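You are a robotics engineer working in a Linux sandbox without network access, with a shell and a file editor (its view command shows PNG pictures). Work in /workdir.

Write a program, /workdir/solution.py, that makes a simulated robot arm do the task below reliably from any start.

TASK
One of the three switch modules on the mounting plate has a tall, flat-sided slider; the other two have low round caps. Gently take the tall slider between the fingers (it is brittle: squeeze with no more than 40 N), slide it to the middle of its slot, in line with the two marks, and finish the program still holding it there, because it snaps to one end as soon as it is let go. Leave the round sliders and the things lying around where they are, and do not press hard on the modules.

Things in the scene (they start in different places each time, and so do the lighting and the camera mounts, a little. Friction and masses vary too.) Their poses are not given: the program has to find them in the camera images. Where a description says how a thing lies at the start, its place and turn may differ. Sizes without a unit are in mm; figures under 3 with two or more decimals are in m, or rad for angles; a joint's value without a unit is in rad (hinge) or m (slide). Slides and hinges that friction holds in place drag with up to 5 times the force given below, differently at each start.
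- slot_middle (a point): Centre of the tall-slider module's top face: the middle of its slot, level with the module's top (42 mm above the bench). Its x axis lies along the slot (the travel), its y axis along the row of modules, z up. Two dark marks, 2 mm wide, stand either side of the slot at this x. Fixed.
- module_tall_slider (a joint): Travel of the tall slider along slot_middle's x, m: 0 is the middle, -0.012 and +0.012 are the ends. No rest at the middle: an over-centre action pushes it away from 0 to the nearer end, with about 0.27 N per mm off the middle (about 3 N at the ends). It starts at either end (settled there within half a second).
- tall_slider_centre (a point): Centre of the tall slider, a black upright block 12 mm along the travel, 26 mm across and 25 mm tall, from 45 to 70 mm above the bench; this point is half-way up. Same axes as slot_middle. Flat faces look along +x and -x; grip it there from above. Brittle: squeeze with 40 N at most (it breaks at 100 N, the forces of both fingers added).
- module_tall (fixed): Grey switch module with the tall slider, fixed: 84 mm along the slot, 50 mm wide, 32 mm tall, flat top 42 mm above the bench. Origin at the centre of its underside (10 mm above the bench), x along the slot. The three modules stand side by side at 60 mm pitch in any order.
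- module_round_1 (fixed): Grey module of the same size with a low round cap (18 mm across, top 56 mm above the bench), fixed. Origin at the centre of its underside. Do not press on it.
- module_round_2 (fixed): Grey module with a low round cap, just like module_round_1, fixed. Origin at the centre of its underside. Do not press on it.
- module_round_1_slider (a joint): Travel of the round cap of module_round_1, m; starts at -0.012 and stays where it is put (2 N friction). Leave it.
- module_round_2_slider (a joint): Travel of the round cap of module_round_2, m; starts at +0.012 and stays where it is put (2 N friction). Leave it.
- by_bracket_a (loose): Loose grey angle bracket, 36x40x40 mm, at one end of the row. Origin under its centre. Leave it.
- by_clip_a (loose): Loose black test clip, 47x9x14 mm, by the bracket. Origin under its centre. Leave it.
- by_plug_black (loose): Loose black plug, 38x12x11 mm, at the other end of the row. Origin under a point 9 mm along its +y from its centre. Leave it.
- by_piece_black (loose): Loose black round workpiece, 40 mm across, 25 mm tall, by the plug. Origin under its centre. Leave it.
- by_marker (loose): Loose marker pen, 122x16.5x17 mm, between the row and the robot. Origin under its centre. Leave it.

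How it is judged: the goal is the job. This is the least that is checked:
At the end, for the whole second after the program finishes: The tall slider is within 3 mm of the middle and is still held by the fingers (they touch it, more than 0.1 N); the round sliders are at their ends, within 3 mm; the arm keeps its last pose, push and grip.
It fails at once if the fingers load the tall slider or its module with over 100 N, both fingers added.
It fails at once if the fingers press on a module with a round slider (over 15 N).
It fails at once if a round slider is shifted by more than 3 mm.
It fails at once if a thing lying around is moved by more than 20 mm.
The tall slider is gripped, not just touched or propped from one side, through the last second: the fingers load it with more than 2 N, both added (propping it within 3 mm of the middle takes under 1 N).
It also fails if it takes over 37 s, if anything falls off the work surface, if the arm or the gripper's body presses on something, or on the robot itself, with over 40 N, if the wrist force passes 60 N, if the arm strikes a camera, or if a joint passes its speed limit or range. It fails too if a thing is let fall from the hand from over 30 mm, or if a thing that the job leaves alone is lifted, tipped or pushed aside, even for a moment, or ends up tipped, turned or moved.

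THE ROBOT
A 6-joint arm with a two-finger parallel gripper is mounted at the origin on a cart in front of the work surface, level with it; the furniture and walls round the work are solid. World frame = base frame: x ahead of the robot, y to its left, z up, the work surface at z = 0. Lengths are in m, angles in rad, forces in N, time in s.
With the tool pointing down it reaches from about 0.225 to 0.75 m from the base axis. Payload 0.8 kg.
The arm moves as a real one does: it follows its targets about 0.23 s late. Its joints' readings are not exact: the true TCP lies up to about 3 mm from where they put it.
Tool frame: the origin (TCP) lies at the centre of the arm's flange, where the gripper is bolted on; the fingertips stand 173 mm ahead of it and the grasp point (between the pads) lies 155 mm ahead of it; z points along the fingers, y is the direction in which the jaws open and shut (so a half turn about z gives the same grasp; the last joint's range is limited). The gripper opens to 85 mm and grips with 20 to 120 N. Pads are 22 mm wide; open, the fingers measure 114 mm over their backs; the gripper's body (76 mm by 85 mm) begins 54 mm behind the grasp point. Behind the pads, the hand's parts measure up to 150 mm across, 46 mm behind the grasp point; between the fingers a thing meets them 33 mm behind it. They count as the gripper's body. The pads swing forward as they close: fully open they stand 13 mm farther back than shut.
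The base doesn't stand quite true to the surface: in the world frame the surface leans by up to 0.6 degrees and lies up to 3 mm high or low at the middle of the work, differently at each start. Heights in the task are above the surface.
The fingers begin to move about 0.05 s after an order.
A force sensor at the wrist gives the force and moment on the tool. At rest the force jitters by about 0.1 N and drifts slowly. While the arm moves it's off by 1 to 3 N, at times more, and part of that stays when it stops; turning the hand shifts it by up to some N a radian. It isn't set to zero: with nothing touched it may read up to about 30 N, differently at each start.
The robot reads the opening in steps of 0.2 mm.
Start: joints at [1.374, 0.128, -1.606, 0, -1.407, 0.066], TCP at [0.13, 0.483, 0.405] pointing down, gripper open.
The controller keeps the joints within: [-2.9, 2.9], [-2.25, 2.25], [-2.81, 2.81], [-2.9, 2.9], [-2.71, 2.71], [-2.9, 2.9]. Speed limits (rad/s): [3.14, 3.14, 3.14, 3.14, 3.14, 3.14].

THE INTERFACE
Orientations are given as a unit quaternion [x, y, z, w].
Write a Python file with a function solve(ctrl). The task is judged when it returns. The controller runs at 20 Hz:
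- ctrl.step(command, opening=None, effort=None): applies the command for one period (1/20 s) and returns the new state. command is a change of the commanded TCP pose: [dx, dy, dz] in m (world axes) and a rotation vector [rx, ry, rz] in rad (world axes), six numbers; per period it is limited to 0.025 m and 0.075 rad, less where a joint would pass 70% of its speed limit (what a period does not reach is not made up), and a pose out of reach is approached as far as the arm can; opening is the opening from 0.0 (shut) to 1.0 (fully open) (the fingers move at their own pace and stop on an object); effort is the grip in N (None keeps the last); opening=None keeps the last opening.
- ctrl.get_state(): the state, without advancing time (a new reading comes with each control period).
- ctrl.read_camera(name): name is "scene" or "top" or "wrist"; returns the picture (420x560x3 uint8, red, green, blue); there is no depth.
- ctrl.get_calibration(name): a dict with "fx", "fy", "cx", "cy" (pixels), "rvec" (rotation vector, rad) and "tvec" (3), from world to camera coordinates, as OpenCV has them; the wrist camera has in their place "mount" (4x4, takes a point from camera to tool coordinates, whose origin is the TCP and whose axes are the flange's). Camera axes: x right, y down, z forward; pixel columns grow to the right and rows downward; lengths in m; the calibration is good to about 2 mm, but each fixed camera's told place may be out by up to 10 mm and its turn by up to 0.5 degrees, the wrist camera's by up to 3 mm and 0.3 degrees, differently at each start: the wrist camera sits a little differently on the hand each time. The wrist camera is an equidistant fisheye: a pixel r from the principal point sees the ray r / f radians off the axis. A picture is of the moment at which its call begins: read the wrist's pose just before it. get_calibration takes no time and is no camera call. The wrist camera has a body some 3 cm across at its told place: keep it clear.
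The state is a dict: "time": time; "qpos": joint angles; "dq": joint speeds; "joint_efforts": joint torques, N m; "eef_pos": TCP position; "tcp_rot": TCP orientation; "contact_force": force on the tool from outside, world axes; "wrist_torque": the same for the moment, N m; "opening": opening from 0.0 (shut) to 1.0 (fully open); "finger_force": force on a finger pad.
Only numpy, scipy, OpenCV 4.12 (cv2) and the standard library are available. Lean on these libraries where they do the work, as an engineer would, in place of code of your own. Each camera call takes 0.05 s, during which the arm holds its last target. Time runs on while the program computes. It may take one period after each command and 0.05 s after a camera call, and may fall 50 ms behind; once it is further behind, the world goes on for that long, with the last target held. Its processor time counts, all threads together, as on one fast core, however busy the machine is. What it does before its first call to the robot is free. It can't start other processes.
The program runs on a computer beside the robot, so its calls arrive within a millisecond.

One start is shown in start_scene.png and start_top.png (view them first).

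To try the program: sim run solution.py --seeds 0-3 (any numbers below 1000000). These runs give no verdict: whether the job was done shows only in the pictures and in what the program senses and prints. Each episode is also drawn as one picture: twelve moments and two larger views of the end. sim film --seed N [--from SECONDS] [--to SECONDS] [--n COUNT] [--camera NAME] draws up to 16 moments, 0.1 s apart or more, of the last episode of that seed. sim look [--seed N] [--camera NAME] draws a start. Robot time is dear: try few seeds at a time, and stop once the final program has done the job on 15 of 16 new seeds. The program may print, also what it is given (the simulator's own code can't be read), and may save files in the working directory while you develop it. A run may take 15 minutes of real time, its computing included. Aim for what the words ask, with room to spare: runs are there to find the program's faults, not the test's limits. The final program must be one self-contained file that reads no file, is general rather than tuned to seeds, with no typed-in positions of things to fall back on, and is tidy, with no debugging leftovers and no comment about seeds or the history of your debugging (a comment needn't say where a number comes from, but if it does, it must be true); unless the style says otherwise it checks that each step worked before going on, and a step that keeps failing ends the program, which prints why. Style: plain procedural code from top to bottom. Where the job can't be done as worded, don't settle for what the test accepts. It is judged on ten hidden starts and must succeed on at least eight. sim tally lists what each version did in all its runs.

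View /workdir/start_scene.png

View /workdir/start_top.png

```bash
cd /workdir; ls -la; sim --help; sim run --help; sim look --help; sim film --help
```

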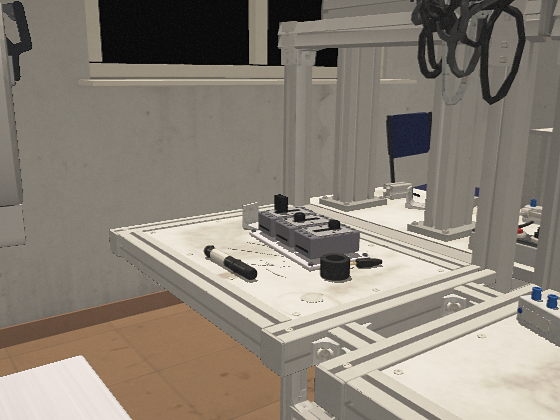

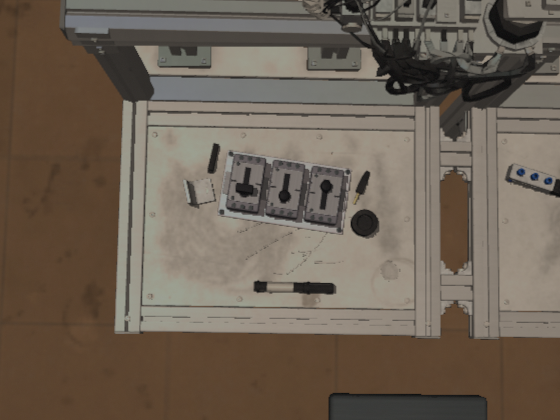

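```text
total 608
drwxr-xr-x  3 agent agent   4096 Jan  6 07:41 .
drwxr-xr-x 23 root  root    4096 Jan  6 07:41 ..
drwxr-xr-x  2 agent agent   4096 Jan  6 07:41 pics
-rw-r--r--  1 agent agent 358076 Jan  1  1970 start_scene.png
-rw-r--r--  1 agent agent 248427 Jan  1  1970 start_top.png
usage: sim [-h] {run,look,film,tally} ...

positional arguments:
  {run,look,film,tally}

options:
  -h, --help            show this help message and exit
usage: sim run [-h] [--seeds SEEDS] [--film] program

positional arguments:
  program

options:
  -h, --help     show this help message and exit
  --seeds SEEDS
  --film
usage: sim look [-h] [--seed SEED] [--camera CAMERA]

options:
  -h, --help       show this help message and exit
  --seed SEED
  --camera CAMERA
usage: sim film [-h] [--seed SEED] [--from START] [--to STOP] [--n N]
                [--camera CAMERA]

options:
  -h, --help       show this help message and exit
  --seed SEED
  --from START
  --to STOP
  --n N
  --camera CAMERA
```

```bash
cd /workdir; mkdir -p dev; cat > probe.py <<'E'
import numpy as np, cv2, pickle, time
def solve(ctrl):
    s=ctrl.get_state(); print(s)
    d={}
    for n in ('scene','top','wrist'):
        c=ctrl.get_calibration(n); print(n,c)
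        d[n]=(c,ctrl.read_camera(n))
    pickle.dump((s,d),open('dev/probe_%d.pkl'%(time.time()*1000),'wb'))
E
sim run probe.py --seeds 0-5; ls dev pics; sim look --seed 1 --camera wrist; nproc; python -c "import matplotlib"
```

```text
seed 0: ran (1.45 s)
  peaks (forces smoothed over 0.04 s; joint_speed as a share of its limit): {'wrist_N': 0.05, 'joint_speed': 0.0}
  printed:
    {'time': 0.0, 'qpos': array([ 1.37369889e+00,  1.28227970e-01, -1.60642335e+00,  1.38206737e-04,
           -1.40699053e+00,  6.58960565e-02]), 'dq': array([ 0.00121049, -0.00088228, -0.00137198, -0.00097153, -0.00324219,
            0.00012785]), 'joint_efforts': array([-2.63712188e-03, -1.78409901e+01,  1.38820060e+01, -5.16334445e-01,
           -1.02521876e-02,  3.24502923e-03]), 'eef_pos': array([0.12988991, 0.48284609, 0.4046556 ]), 'tcp_rot': array([ 7.93662684e-01,  6.08358069e-01, -6.34368147e-05, -3.50572411e-05]), 'contact_force': array([  6.11669304,  11.85339707, -19.86063434]), 'wrist_torque': array([ 0.30238035, -0.37619341, -0.13079913]), 'finger_force': 0.0, 'opening': 0.9996604215456675}
    scene {'fx': 563.3676379960131, 'fy': 563.3676379960131, 'cx': 282.65958951103295, 'cy': 214.48267411498122, 'rvec': array([ 1.69656952, -0.56615262,  0.40926913]), 'tvec': array([-0.20987105,  0.18098796,  0.34677741])}
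    top {'fx': 888.8480774991053, 'fy': 888.8480774991053, 'cx': 283.90529409218533, 'cy': 210.2552512831536, 'rvec': array([ 2.17504614, -2.17580697,  0.08912285]), 'tvec': array([0.3359857 , 0.50197948, 1.33971323])}
    wrist {'fx': 325.19226210127806, 'fy': 325.19226210127806, 'cx': 273.9191085264549, 'cy': 205.8639860321563, 'mount': array([[-5.01689924e-05, -9.65764336e-01, -2.59420978e-01,
             6.43482660e-02],
           [ 9.99999948e-01, -1.31297358e-04,  2.95401384e-04,
             8.73910246e-03],
           [-3.19349411e-04, -2.59420950e-01,  9.65764292e-01,
             3.12587506e-02],
           [ 0.00000000e+00,  0.00000000e+00,  0.00000000e+00,
             1.00000000e+00]])}
seed 1: ran (1.45 s)
  peaks (forces smoothed over 0.04 s; joint_speed as a share of its limit): {'wrist_N': 0.02, 'joint_speed': 0.0}
  printed:
    {'time': 0.0, 'qpos': array([ 1.37370912e+00,  1.28229665e-01, -1.60642532e+00,  1.41731820e-04,
           -1.40699355e+00,  6.59008408e-02]), 'dq': array([-3.18277410e-04,  2.72955156e-04, -1.18237731e-03, -9.23701074e-05,
            2.05629195e-03,  1.79740130e-03]), 'joint_efforts': array([-1.25585352e-01, -1.77060325e+01,  1.39155576e+01, -5.28863340e-01,
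            1.45403457e-02,  7.53847874e-03]), 'eef_pos': array([0.12988442, 0.48284696, 0.40465371]), 'tcp_rot': array([ 7.93661202e-01,  6.08360000e-01, -6.70978288e-05, -3.41603638e-05]), 'contact_force': array([  1.791997  , -11.23094904,  -5.11946498]), 'wrist_torque': array([-0.124429  ,  0.03924933, -0.12124333]), 'finger_force': 0.0, 'opening': 0.9996604215456675}
    scene {'fx': 563.3676379960131, 'fy': 563.3676379960131, 'cx': 282.65958951103295, 'cy': 214.48267411498122, 'rvec': array([ 1.72017956, -0.55762234,  0.43410669]), 'tvec': array([-0.22229048,  0.17969197,  0.32020388])}
    top {'fx': 888.8480774991053, 'fy': 888.8480774991053, 'cx': 283.90529409218533, 'cy': 210.2552512831536, 'rvec': array([ 2.17512879, -2.21689902,  0.0633791 ]), 'tvec': array([0.33207104, 0.45769649, 1.34807119])}
    wrist {'fx': 325.19226210127806, 'fy': 325.19226210127806, 'cx': 273.9191085264549, 'cy': 205.8639860321563, 'mount': array([[-5.01689924e-05, -9.65764336e-01, -2.59420978e-01,
             6.43483960e-02],
           [ 9.99999948e-01, -1.31297358e-04,  2.95401384e-04,
             8.73767916e-03],
           [-3.19349411e-04, -2.59420950e-01,  9.65764292e-01,
             3.12600461e-02],
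           [ 0.00000000e+00,  0.00000000e+00,  0.00000000e+00,
             1.00000000e+00]])}
seed 2: ran (1.45 s)
  peaks (forces smoothed over 0.04 s; joint_speed as a share of its limit): {'wrist_N': 0.02, 'joint_speed': 0.0}
  printed:
    {'time': 0.0, 'qpos': array([ 1.37370152e+00,  1.28229623e-01, -1.60730906e+00,  1.36625297e-04,
           -1.40698993e+00,  6.59022462e-02]), 'dq': array([-0.00060224, -0.00080412,  0.00120938,  0.0007272 ,  0.0023225 ,
           -0.00134982]), 'joint_efforts': array([ 2.77978755e-02, -1.78881157e+01,  1.26931635e+01, -5.13068384e-01,
           -1.33120616e-02, -5.79777858e-03]), 'eef_pos': array([0.12985346, 0.48266928, 0.4042543 ]), 'tcp_rot': array([ 7.93663618e-01,  6.08356670e-01, -3.96343769e-04,  2.57793357e-04]), 'contact_force': array([ -0.4564611 ,  -4.33661841, -17.0254329 ]), 'wrist_torque': array([ 0.12709644,  0.24182611, -0.06417818]), 'finger_force': 0.0, 'opening': 0.9996604215456675}
    scene {'fx': 563.3676379960131, 'fy': 563.3676379960131, 'cx': 282.65958951103295, 'cy': 214.48267411498122, 'rvec': array([ 1.71921537, -0.54522772,  0.44077718]), 'tvec': array([-0.21262491,  0.16818479,  0.34837591])}
    top {'fx': 888.8480774991053, 'fy': 888.8480774991053, 'cx': 283.90529409218533, 'cy': 210.2552512831536, 'rvec': array([ 2.13776133, -2.20412504,  0.08128863]), 'tvec': array([0.3390854 , 0.47713733, 1.36073255])}
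    wrist {'fx': 325.19226210127806, 'fy': 325.19226210127806, 'cx': 273.9191085264549, 'cy': 205.8639860321563, 'mount': array([[-5.01689924e-05, -9.65764336e-01, -2.59420978e-01,
             6.43488968e-02],
           [ 9.99999948e-01, -1.31297358e-04,  2.95401384e-04,
             8.74013674e-03],
           [-3.19349411e-04, -2.59420950e-01,  9.65764292e-01,
             3.12595808e-02],
           [ 0.00000000e+00,  0.00000000e+00,  0.00000000e+00,
             1.00000000e+00]])}
seed 3: ran (1.45 s)
  peaks (forces smoothed over 0.04 s; joint_speed as a share of its limit): {'wrist_N': 0.02, 'joint_speed': 0.0}
  printed:
    {'time': 0.0, 'qpos': array([ 1.37369116e+00,  1.28230546e-01, -1.60731147e+00,  1.30114875e-04,
           -1.40698757e+00,  6.58997313e-02]), 'dq': array([-1.37391788e-03,  7.43943326e-04, -4.48517813e-05,  5.68609620e-04,
            9.21408496e-05, -1.42754552e-03]), 'joint_efforts': array([ 1.52115817e-01, -1.78549391e+01,  1.27001591e+01, -4.87084217e-01,
           -6.19726249e-03, -1.12633007e-03]), 'eef_pos': array([0.12985928, 0.48266778, 0.40425304]), 'tcp_rot': array([ 7.93665681e-01,  6.08353979e-01, -3.94591868e-04,  2.60524223e-04]), 'contact_force': array([ 5.57381818, -0.05712708,  0.45271749]), 'wrist_torque': array([-0.00182825, -0.07217004, -0.03806614]), 'finger_force': 0.0, 'opening': 0.9996604215456675}
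    scene {'fx': 563.3676379960131, 'fy': 563.3676379960131, 'cx': 282.65958951103295, 'cy': 214.48267411498122, 'rvec': array([ 1.72628175, -0.49647619,  0.45317569]), 'tvec': array([-0.21228647,  0.16800862,  0.33546862])}
    top {'fx': 888.8480774991053, 'fy': 888.8480774991053, 'cx': 283.90529409218533, 'cy': 210.2552512831536, 'rvec': array([ 2.16543832, -2.19263671,  0.08264337]), 'tvec': array([0.32537105, 0.47573969, 1.35799847])}
    wrist {'fx': 325.19226210127806, 'fy': 325.19226210127806, 'cx': 273.9191085264549, 'cy': 205.8639860321563, 'mount': array([[-5.01689924e-05, -9.65764336e-01, -2.59420978e-01,
             6.43488610e-02],
           [ 9.99999948e-01, -1.31297358e-04,  2.95401384e-04,
             8.73967510e-03],
           [-3.19349411e-04, -2.59420950e-01,  9.65764292e-01,
             3.12598116e-02],
           [ 0.00000000e+00,  0.00000000e+00,  0.00000000e+00,
             1.00000000e+00]])}
seed 4: ran (1.45 s)
  peaks (forces smoothed over 0.04 s; joint_speed as a share of its limit): {'wrist_N': 0.02, 'joint_speed': 0.0}
  printed:
    {'time': 0.0, 'qpos': array([ 1.37370693e+00,  1.28230780e-01, -1.60642479e+00,  1.42666021e-04,
           -1.40699338e+00,  6.58997813e-02]), 'dq': array([-2.87886415e-04,  1.97898568e-05, -5.30660131e-04, -6.84079994e-04,
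           -2.03856407e-03,  5.60272091e-04]), 'joint_efforts': array([-8.97427085e-02, -1.77063487e+01,  1.39124277e+01, -5.22004138e-01,
            3.93087569e-04, -4.40267994e-03]), 'eef_pos': array([0.12988541, 0.482847  , 0.40465335]), 'tcp_rot': array([ 7.93661590e-01,  6.08359494e-01, -6.75586358e-05, -3.43693268e-05]), 'contact_force': array([-13.83260823,  -1.12535143,  -4.20230876]), 'wrist_torque': array([ 0.01128778,  0.43698282, -0.1450675 ]), 'finger_force': 0.0, 'opening': 0.9996604215456675}
    scene {'fx': 563.3676379960131, 'fy': 563.3676379960131, 'cx': 282.65958951103295, 'cy': 214.48267411498122, 'rvec': array([ 1.75839224, -0.56364715,  0.43445546]), 'tvec': array([-0.21517503,  0.19306028,  0.33259112])}
    top {'fx': 888.8480774991053, 'fy': 888.8480774991053, 'cx': 283.90529409218533, 'cy': 210.2552512831536, 'rvec': array([ 2.14457624, -2.2213608 ,  0.09967354]), 'tvec': array([0.3325425 , 0.49069825, 1.33367753])}
    wrist {'fx': 325.19226210127806, 'fy': 325.19226210127806, 'cx': 273.9191085264549, 'cy': 205.8639860321563, 'mount': array([[-5.01689924e-05, -9.65764336e-01, -2.59420978e-01,
             6.43480745e-02],
           [ 9.99999948e-01, -1.31297358e-04,  2.95401384e-04,
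             8.73611529e-03],
           [-3.19349411e-04, -2.59420950e-01,  9.65764292e-01,
             3.12603279e-02],
           [ 0.00000000e+00,  0.00000000e+00,  0.00000000e+00,
             1.00000000e+00]])}
seed 5: ran (1.45 s)
  peaks (forces smoothed over 0.04 s; joint_speed as a share of its limit): {'wrist_N': 0.03, 'joint_speed': 0.0}
  printed:
    {'time': 0.0, 'qpos': array([ 1.37370169e+00,  1.28620486e-01, -1.60731089e+00,  1.35165207e-04,
           -1.40698702e+00,  6.58975745e-02]), 'dq': array([ 0.00082289,  0.0019956 , -0.00106672, -0.00202764,  0.00087307,
            0.00036514]), 'joint_efforts': array([-4.08801445e-03, -1.57671901e+01,  1.26781077e+01, -5.10320199e-01,
           -2.70497054e-02,  3.77348229e-03]), 'eef_pos': array([0.12986559, 0.48272945, 0.40405858]), 'tcp_rot': array([ 7.93661995e-01,  6.08358606e-01, -5.42427467e-04,  3.86800303e-04]), 'contact_force': array([  2.75284199, -13.95666356,  -2.71434798]), 'wrist_torque': array([-0.82451125, -0.27543367,  0.57417697]), 'finger_force': 0.0, 'opening': 0.9996604215456675}
    scene {'fx': 563.3676379960131, 'fy': 563.3676379960131, 'cx': 282.65958951103295, 'cy': 214.48267411498122, 'rvec': array([ 1.6790494 , -0.56429761,  0.44348853]), 'tvec': array([-0.2099298 ,  0.18420754,  0.30861949])}
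    top {'fx': 888.8480774991053, 'fy': 888.8480774991053, 'cx': 283.90529409218533, 'cy': 210.2552512831536, 'rvec': array([ 2.14526017, -2.19482851,  0.09720838]), 'tvec': array([0.330804  , 0.48168371, 1.3523844 ])}
    wrist {'fx': 325.19226210127806, 'fy': 325.19226210127806, 'cx': 273.9191085264549, 'cy': 205.8639860321563, 'mount': array([[-5.01689924e-05, -9.65764336e-01, -2.59420978e-01,
             6.43489290e-02],
           [ 9.99999948e-01, -1.31297358e-04,  2.95401384e-04,
             8.74123441e-03],
           [-3.19349411e-04, -2.59420950e-01,  9.65764292e-01,
             3.12588999e-02],
           [ 0.00000000e+00,  0.00000000e+00,  0.00000000e+00,
             1.00000000e+00]])}
6 run
dev:
probe_1799221623175.pkl
probe_1799221623193.pkl
probe_1799221623324.pkl
probe_1799221623362.pkl
probe_1799221627989.pkl
probe_1799221628524.pkl

pics:
picture: /workdir/pics/look_1.png
4
Traceback (most recent call last):
  File "<string>", line 1, in <module>
    import matplotlib
ModuleNotFoundError: No module named 'matplotlib'
```

```bash
cd /workdir; cat > v.py <<'E'
import pickle,glob,cv2,numpy as np
T=[];S=[]
for f in sorted(glob.glob('dev/probe*')):
    s,d=pickle.load(open(f,'rb'))
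    T.append(cv2.resize(d['top'][1][90:340,130:440],None,fx=2,fy=2,interpolation=cv2.INTER_CUBIC))
    S.append(cv2.resize(d['scene'][1][130:340,150:460],None,fx=2,fy=2,interpolation=cv2.INTER_CUBIC))
    for n in('top','scene'):
        c=d[n][0];R=cv2.Rodrigues(c['rvec'])[0];print(n,-R.T@c['tvec'])
    c=d['top'][0];R=cv2.Rodrigues(c['rvec'])[0];o=-R.T@c['tvec']
    for u,v in((285,190),(285,120),(285,45),(150,300),(420,300)):
        r=R.T@[(u-c['cx'])/c['fx'],(v-c['cy'])/c['fy'],1];print((o-r*o[2]/r[2]).round(3),end='')
    print()
g=lambda T:np.vstack([np.hstack(T[:3]),np.hstack(T[3:])])[...,::-1]
cv2.imwrite('dev/t.png',g(T));cv2.imwrite('dev/s.png',g(S))
E
python v.py
```

View /workdir/dev/t.png

View /workdir/dev/s.png

View /workdir/pics/look_1.png

```text
top [0.38503679 0.33016349 1.3792897 ]
scene [ 0.00416096 -0.37465832  0.23805652]
[0.536 0.334 0.   ][0.646 0.334 0.   ][0.767 0.334 0.   ][0.365 0.543 0.   ][0.365 0.126 0.   ]
top [0.37034674 0.31503018 1.39282221]
scene [ 0.00661722 -0.35851961  0.23927294]
[0.513 0.317 0.   ][0.625 0.316 0.   ][0.746 0.314 0.   ][0.343 0.53  0.   ][0.338 0.109 0.   ]
top [0.36693943 0.30949636 1.4013563 ]
scene [-0.00225087 -0.37206788  0.23753248]
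[0.521 0.322 0.   ][0.634 0.319 0.   ][0.756 0.315 0.   ][0.354 0.539 0.   ][0.342 0.116 0.   ]
top [0.39096358 0.32940944 1.36955836]
scene [ 0.02400779 -0.35363846  0.24206662]
[0.496 0.321 0.   ][0.605 0.319 0.   ][0.722 0.317 0.   ][0.331 0.531 0.   ][0.323 0.117 0.   ]
top [0.35857274 0.31376286 1.39404896]
scene [ 0.01297319 -0.34515517  0.23226824]
[0.523 0.317 0.   ][0.636 0.315 0.   ][0.758 0.312 0.   ][0.355 0.532 0.   ][0.346 0.111 0.   ]
top [0.39065551 0.32869399 1.367265  ]
scene [ 0.01666697 -0.34775011  0.27015087]
[0.535 0.312 0.   ][0.645 0.308 0.   ][ 0.763  0.304 -0.   ][0.373 0.524 0.   ][0.358 0.111 0.   ]
```

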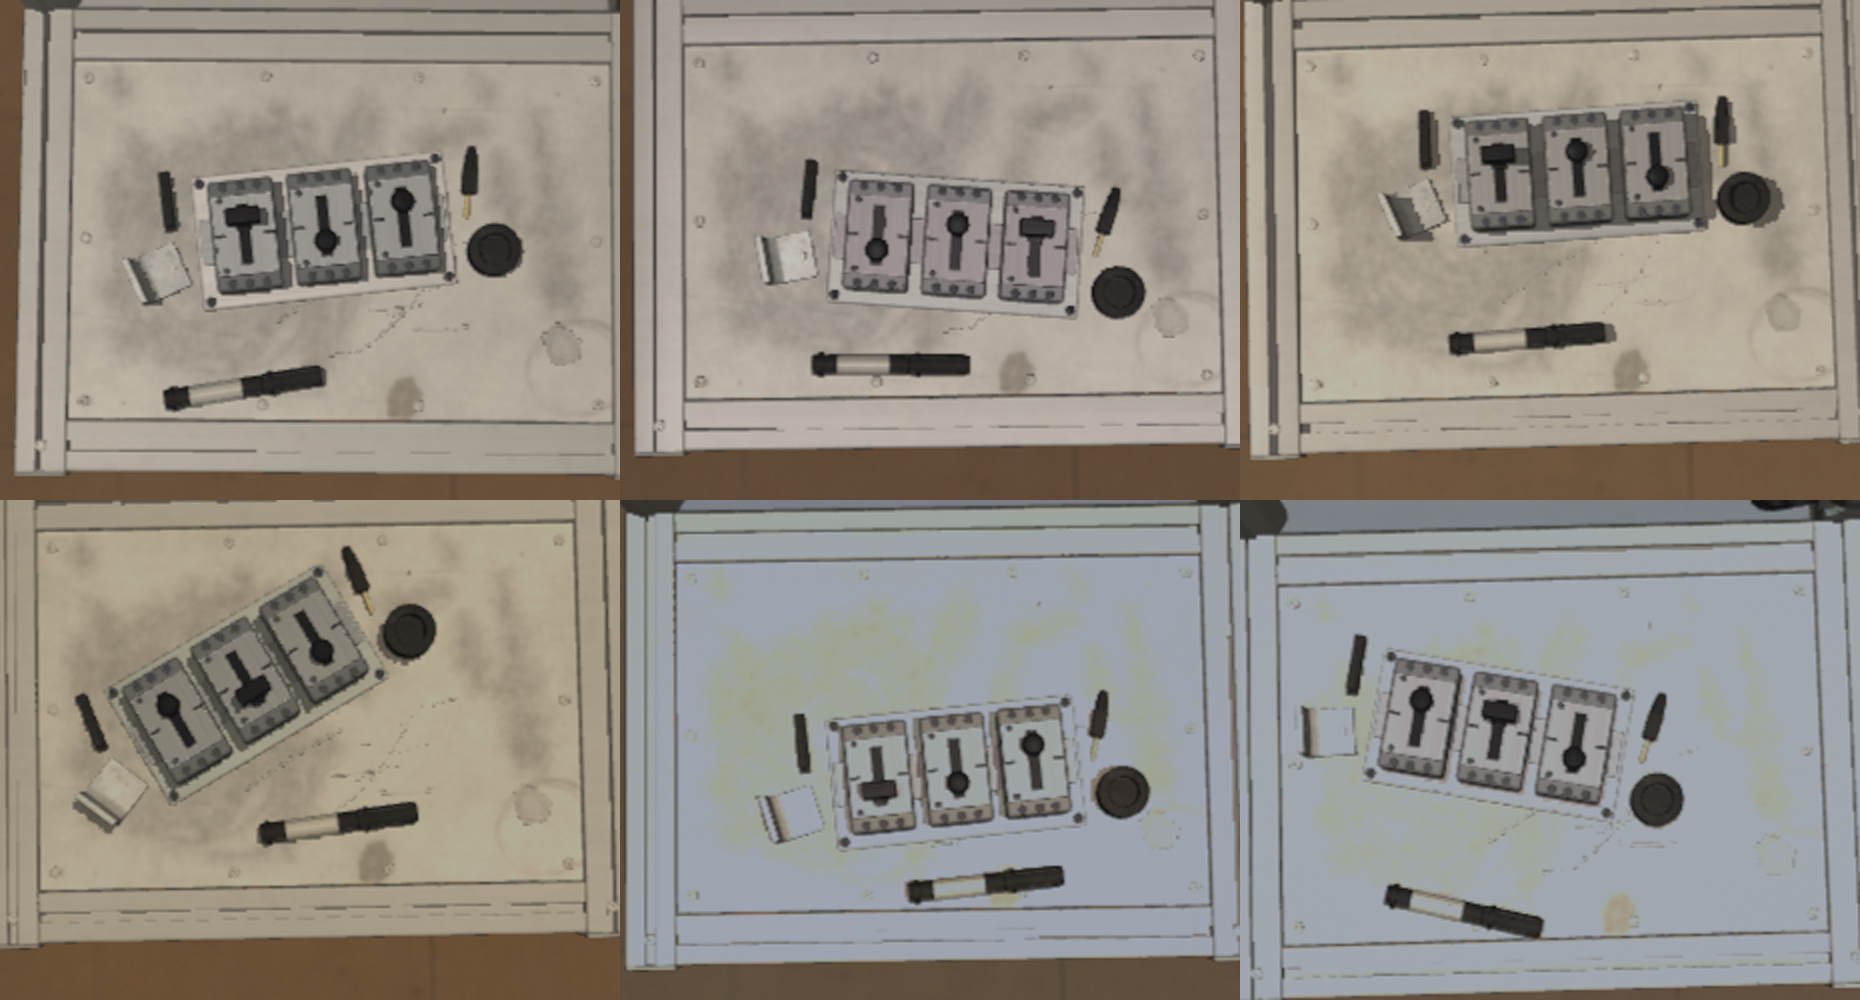

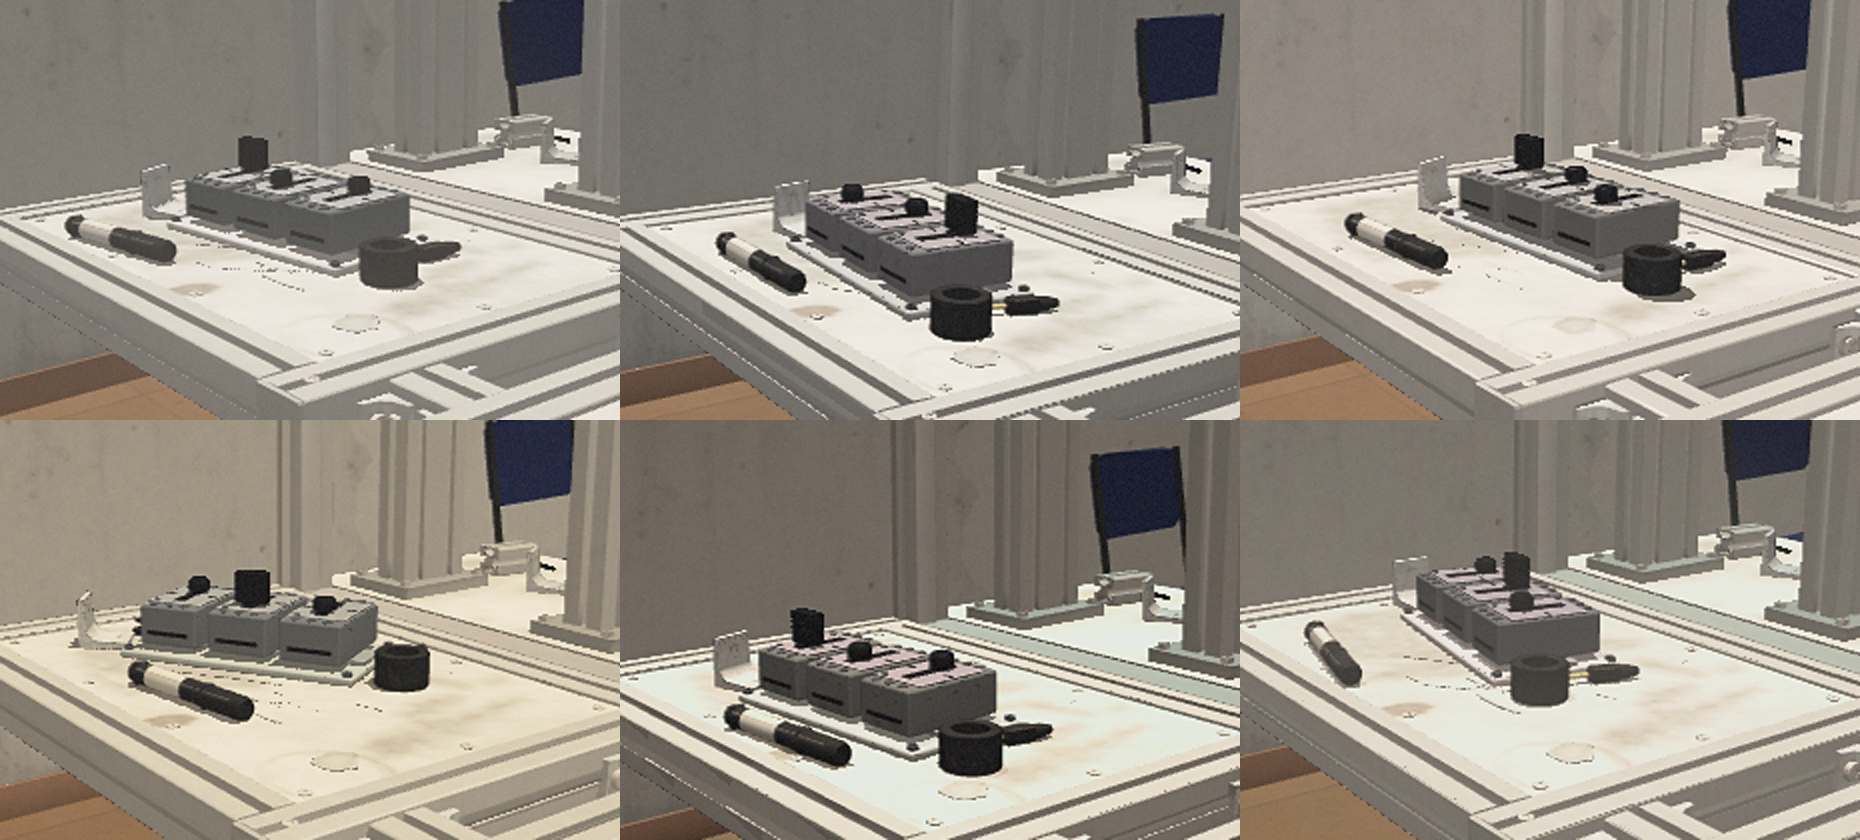

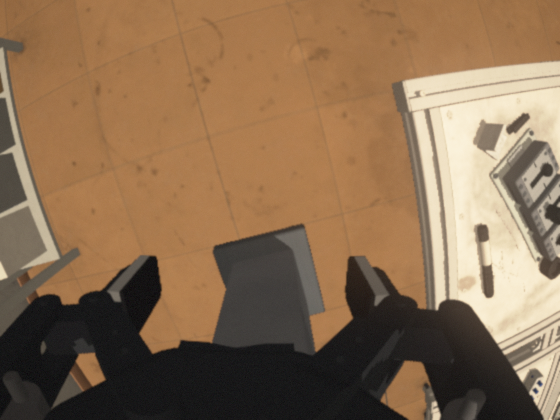

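```bash
cd /workdir; cat > v.py <<'E'
import pickle,glob,cv2,numpy as np
T=[]
for f in sorted(glob.glob('dev/probe*')):
    s,d=pickle.load(open(f,'rb'))
    c,im=d['top']
    xs=np.arange(.66,.40,-.0005);ys=np.arange(.50,.19,-.0005)
    X,Y=np.meshgrid(xs,ys,indexing='ij')
    P=np.stack([X,Y,X*0+.042],-1)@cv2.Rodrigues(c['rvec'])[0].T+c['tvec']
    u=(P[...,0]/P[...,2]*c['fx']+c['cx']).astype('f4');v=(P[...,1]/P[...,2]*c['fy']+c['cy']).astype('f4')
    T.append(cv2.remap(im,u,v,cv2.INTER_CUBIC))
g=lambda T:np.vstack([np.hstack(T[:3]),np.hstack(T[3:])])[...,::-1]
cv2.imwrite('dev/t.png',g(T))
E
python v.py
```

View /workdir/dev/t.png

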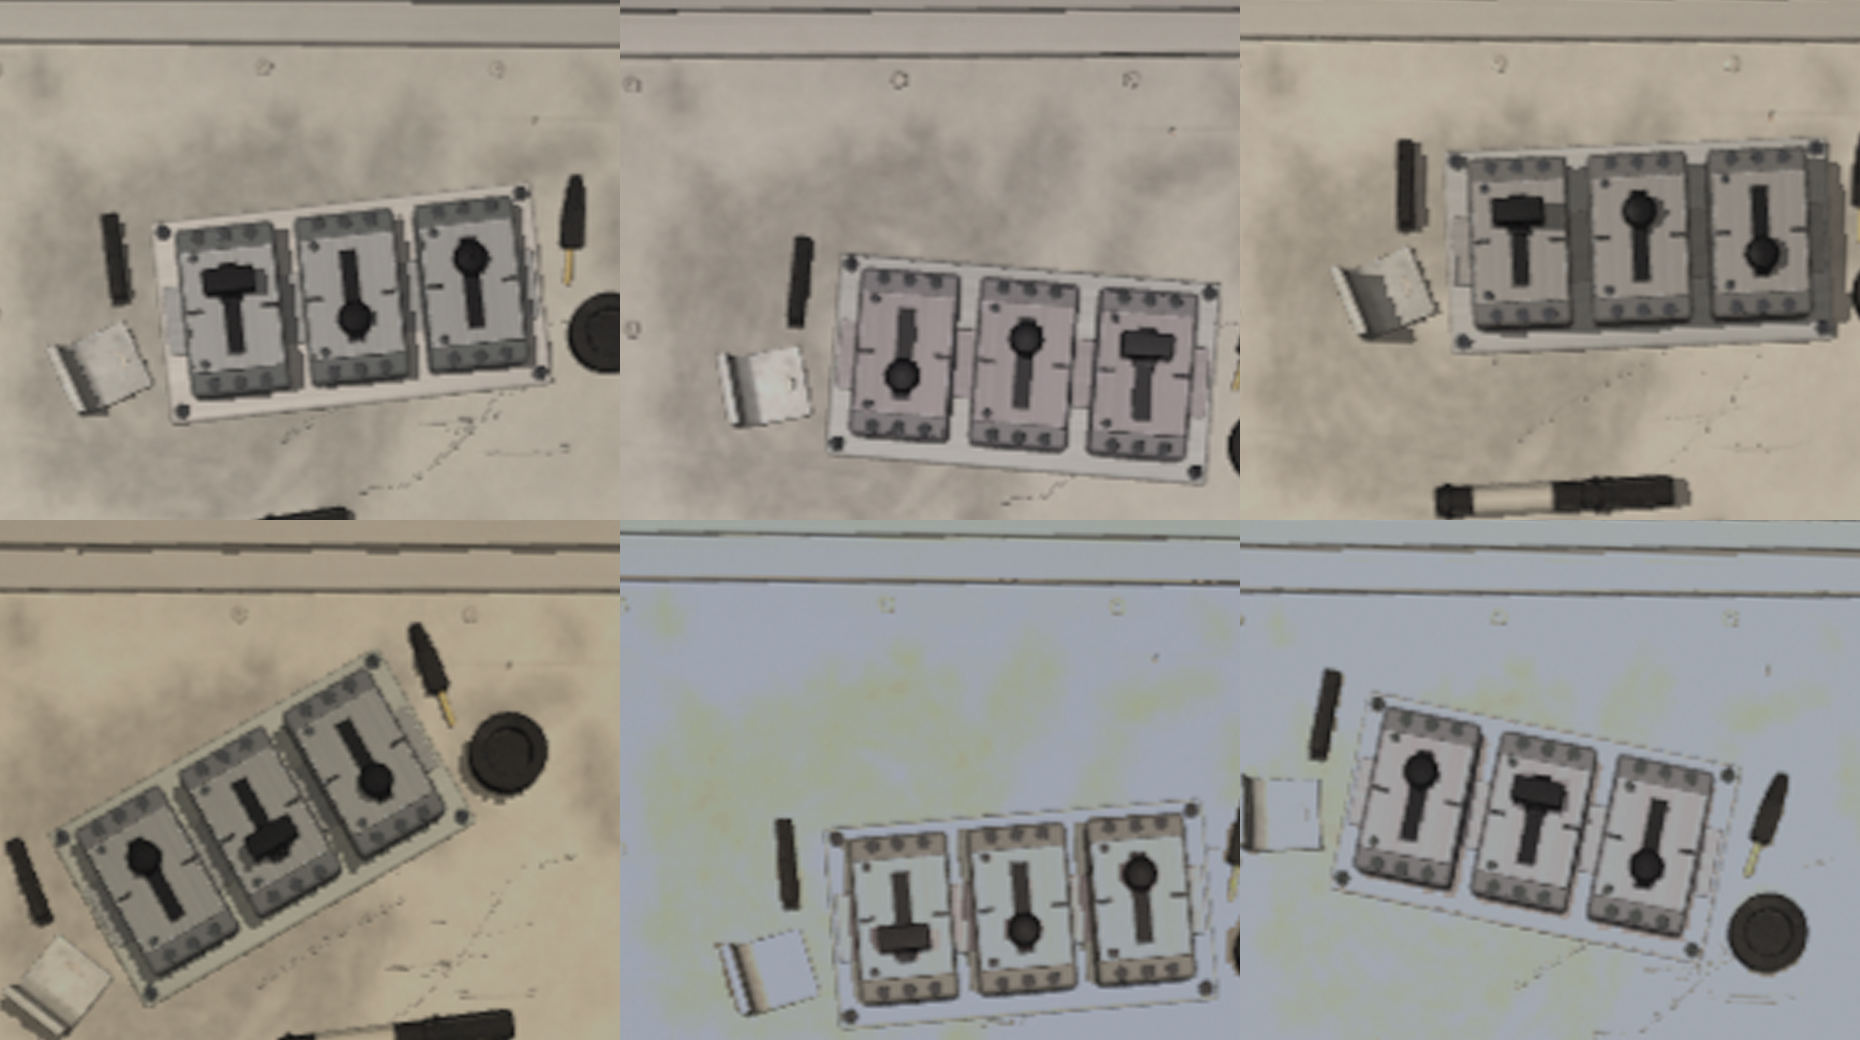

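```bash
cd /workdir; cat > base.py <<'E'
import cv2
import numpy as np
from scipy.optimize import least_squares
from scipy.spatial.transform import Rotation

TOP_Z = 0.042
PITCH = 0.060
END = 0.012
SLOT = (0.044, 0.008)
SLIDER = (0.012, 0.026)
SLIDER_Z = (0.045, 0.070)
CAP_RADIUS, CAP_Z = 0.009, 0.056
TIP = 0.173

def turn(yaw):
    return Rotation.from_euler("z", yaw).as_matrix()

def fixed_view(ctrl, name):
    cal = ctrl.get_calibration(name)
    R = Rotation.from_rotvec(cal["rvec"]).as_matrix()
    return dict(cal=cal, R=R.T, origin=-R.T @ cal["tvec"], fisheye=False,
                grey=cv2.cvtColor(ctrl.read_camera(name), cv2.COLOR_RGB2GRAY).astype(np.float32))

def project(view, points):
    p = (points - view["origin"]) @ view["R"]
    cal = view["cal"]
    if view["fisheye"]:
        r = np.hypot(p[..., :1], p[..., 1:2]) + 1e-12
        xy = p[..., :2] / r * np.arctan2(r, p[..., 2:])
    else:
        xy = p[..., :2] / p[..., 2:]
    return xy * [cal["fx"], cal["fy"]] + [cal["cx"], cal["cy"]]

def sample(view, points):
    uv = project(view, points).astype(np.float32)
    return cv2.remap(view["grey"], uv, None, cv2.INTER_LINEAR, borderMode=cv2.BORDER_REPLICATE)

def grid(half_x, half_y, step):
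    nx, ny = round(half_x / step), round(half_y / step)
    x, y = np.mgrid[-nx:nx + 1, -ny:ny + 1] * step
    return np.dstack([x, y, 0 * x])

def in_box(g, x, y, size):
    return (abs(g[..., 0] - x) <= size[0] / 2) & (abs(g[..., 1] - y) <= size[1] / 2)

def find_row(view):
    step = 0.002
    axis = view["R"][:, 2]
    centre = view["origin"] + axis * (TOP_Z - view["origin"][2]) / axis[2]
    area = grid(0.33, 0.33, step)
    g = grid(0.028, PITCH + 0.022, step / 4)
    dark = np.zeros(g.shape[:2], np.float32)
    for y in (-PITCH, 0, PITCH):
        for x in (-END, END):
            dark[np.hypot(g[..., 0] - x, g[..., 1] - y) < CAP_RADIUS] = 0.5
        dark[in_box(g, 0, y, SLOT)] = 1
    template = -cv2.GaussianBlur(dark, None, 3)[::4, ::4]
    best = []
    flat = cv2.GaussianBlur(sample(view, centre + area), None, 0.7)
    n = flat.shape[0]
    for deg in range(-90, 90, 3):
        M = cv2.getRotationMatrix2D((n // 2, n // 2), -deg, 1)
        turned = cv2.warpAffine(flat, M, (n, n), flags=cv2.INTER_LINEAR | cv2.WARP_INVERSE_MAP*0, borderMode=cv2.BORDER_REPLICATE)
        _, score, _, (c, r) = cv2.minMaxLoc(cv2.matchTemplate(turned, template, cv2.TM_CCOEFF_NORMED))
        yaw = np.radians(deg)
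        best.append((score, yaw, centre + turn(yaw) @ area[r + template.shape[0] // 2, c + template.shape[1] // 2]))
    return max(best, key=lambda b: b[0]), best

def find_tall(view, centre, yaw):
    out = []
    wings = grid(0.003, 0.0005, 0.0005)
    for i in (-1, 0, 1):
        for end in (-END, END):
            g = grid(0.028, 0.022, 0.001)
            middle = centre + turn(yaw) @ [0, i * PITCH, 0]
            seen = sample(view, middle + grid(0.031, 0.025, 0.001) @ turn(yaw).T)
            sc = []
            for tall in (1, 0):
                dark = in_box(g, 0, 0, SLOT)
                for z in np.linspace(SLIDER_Z[0], SLIDER_Z[1] if tall else CAP_Z, 4):
                    lean = turn(yaw).T @ (middle - view["origin"]) * (z - TOP_Z) / (view["origin"][2] - z)
                    x, y = end + lean[0], lean[1]
                    dark |= in_box(g, x, y, SLIDER) if tall else np.hypot(g[..., 0] - x, g[..., 1] - y) < CAP_RADIUS
                t = -cv2.GaussianBlur(dark.astype(np.float32), None, 1)
                sc.append(cv2.matchTemplate(seen, t, cv2.TM_CCOEFF_NORMED).max())
            out.append((sc[0], sc[1], middle, end))
    return out
E
cat > t1.py <<'E'
from base import *
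import pickle,glob,time
class C:
    def __init__(s,d): s.d=d
    def get_calibration(s,n): return s.d[n][0]
    def read_camera(s,n): return s.d[n][1]
for f in sorted(glob.glob('dev/probe*')):
    s,d=pickle.load(open(f,'rb'))
    v=fixed_view(C(d),'top');t=time.process_time()
    (sc,yaw,c),b=find_row(v)
    print(round(sc,2),np.degrees(yaw),c,'other',max(x[0] for x in b if np.linalg.norm(x[2]-c)>.02),time.process_time()-t)
    print([(round(float(a),2),round(float(b),2)) for a,b,_,_ in find_tall(v,c,yaw)])
E
python t1.py
```

```text
0.73 6.000000000000001 [0.51379639 0.32305924 0.042     ] other 0.6304891705513 0.230022081
[(0.6, 0.74), (0.83, 0.95), (0.85, 0.96), (0.61, 0.74), (0.43, 0.57), (0.93, 0.81)]
0.79 -3.0000000000000004 [0.47882409 0.29726187 0.042     ] other 0.6366872191429138 0.20779846000000002
[(0.44, 0.59), (0.94, 0.82), (0.58, 0.72), (0.83, 0.94), (0.81, 0.93), (0.58, 0.72)]
0.68 3.0000000000000004 [0.5430051 0.299109  0.042    ] other 0.5895019769668579 0.18132431400000004
[(0.86, 0.94), (0.56, 0.71), (0.56, 0.71), (0.87, 0.94), (0.38, 0.54), (0.91, 0.79)]
0.76 29.999999999999996 [0.50972843 0.36929842 0.042     ] other 0.5874649286270142 0.1880998279999999
[(0.84, 0.96), (0.59, 0.73), (0.94, 0.82), (0.44, 0.58), (0.6, 0.74), (0.85, 0.96)]
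0.75 6.000000000000001 [0.46739476 0.29943699 0.042     ] other 0.577970027923584 0.18021094199999999
[(0.56, 0.7), (0.83, 0.94), (0.83, 0.94), (0.58, 0.72), (0.94, 0.82), (0.44, 0.58)]
0.79 -12.000000000000002 [0.51047028 0.35402321 0.042     ] other 0.5834887623786926 0.1584524919999999
[(0.83, 0.95), (0.6, 0.74), (0.43, 0.59), (0.95, 0.83), (0.59, 0.74), (0.82, 0.95)]
```

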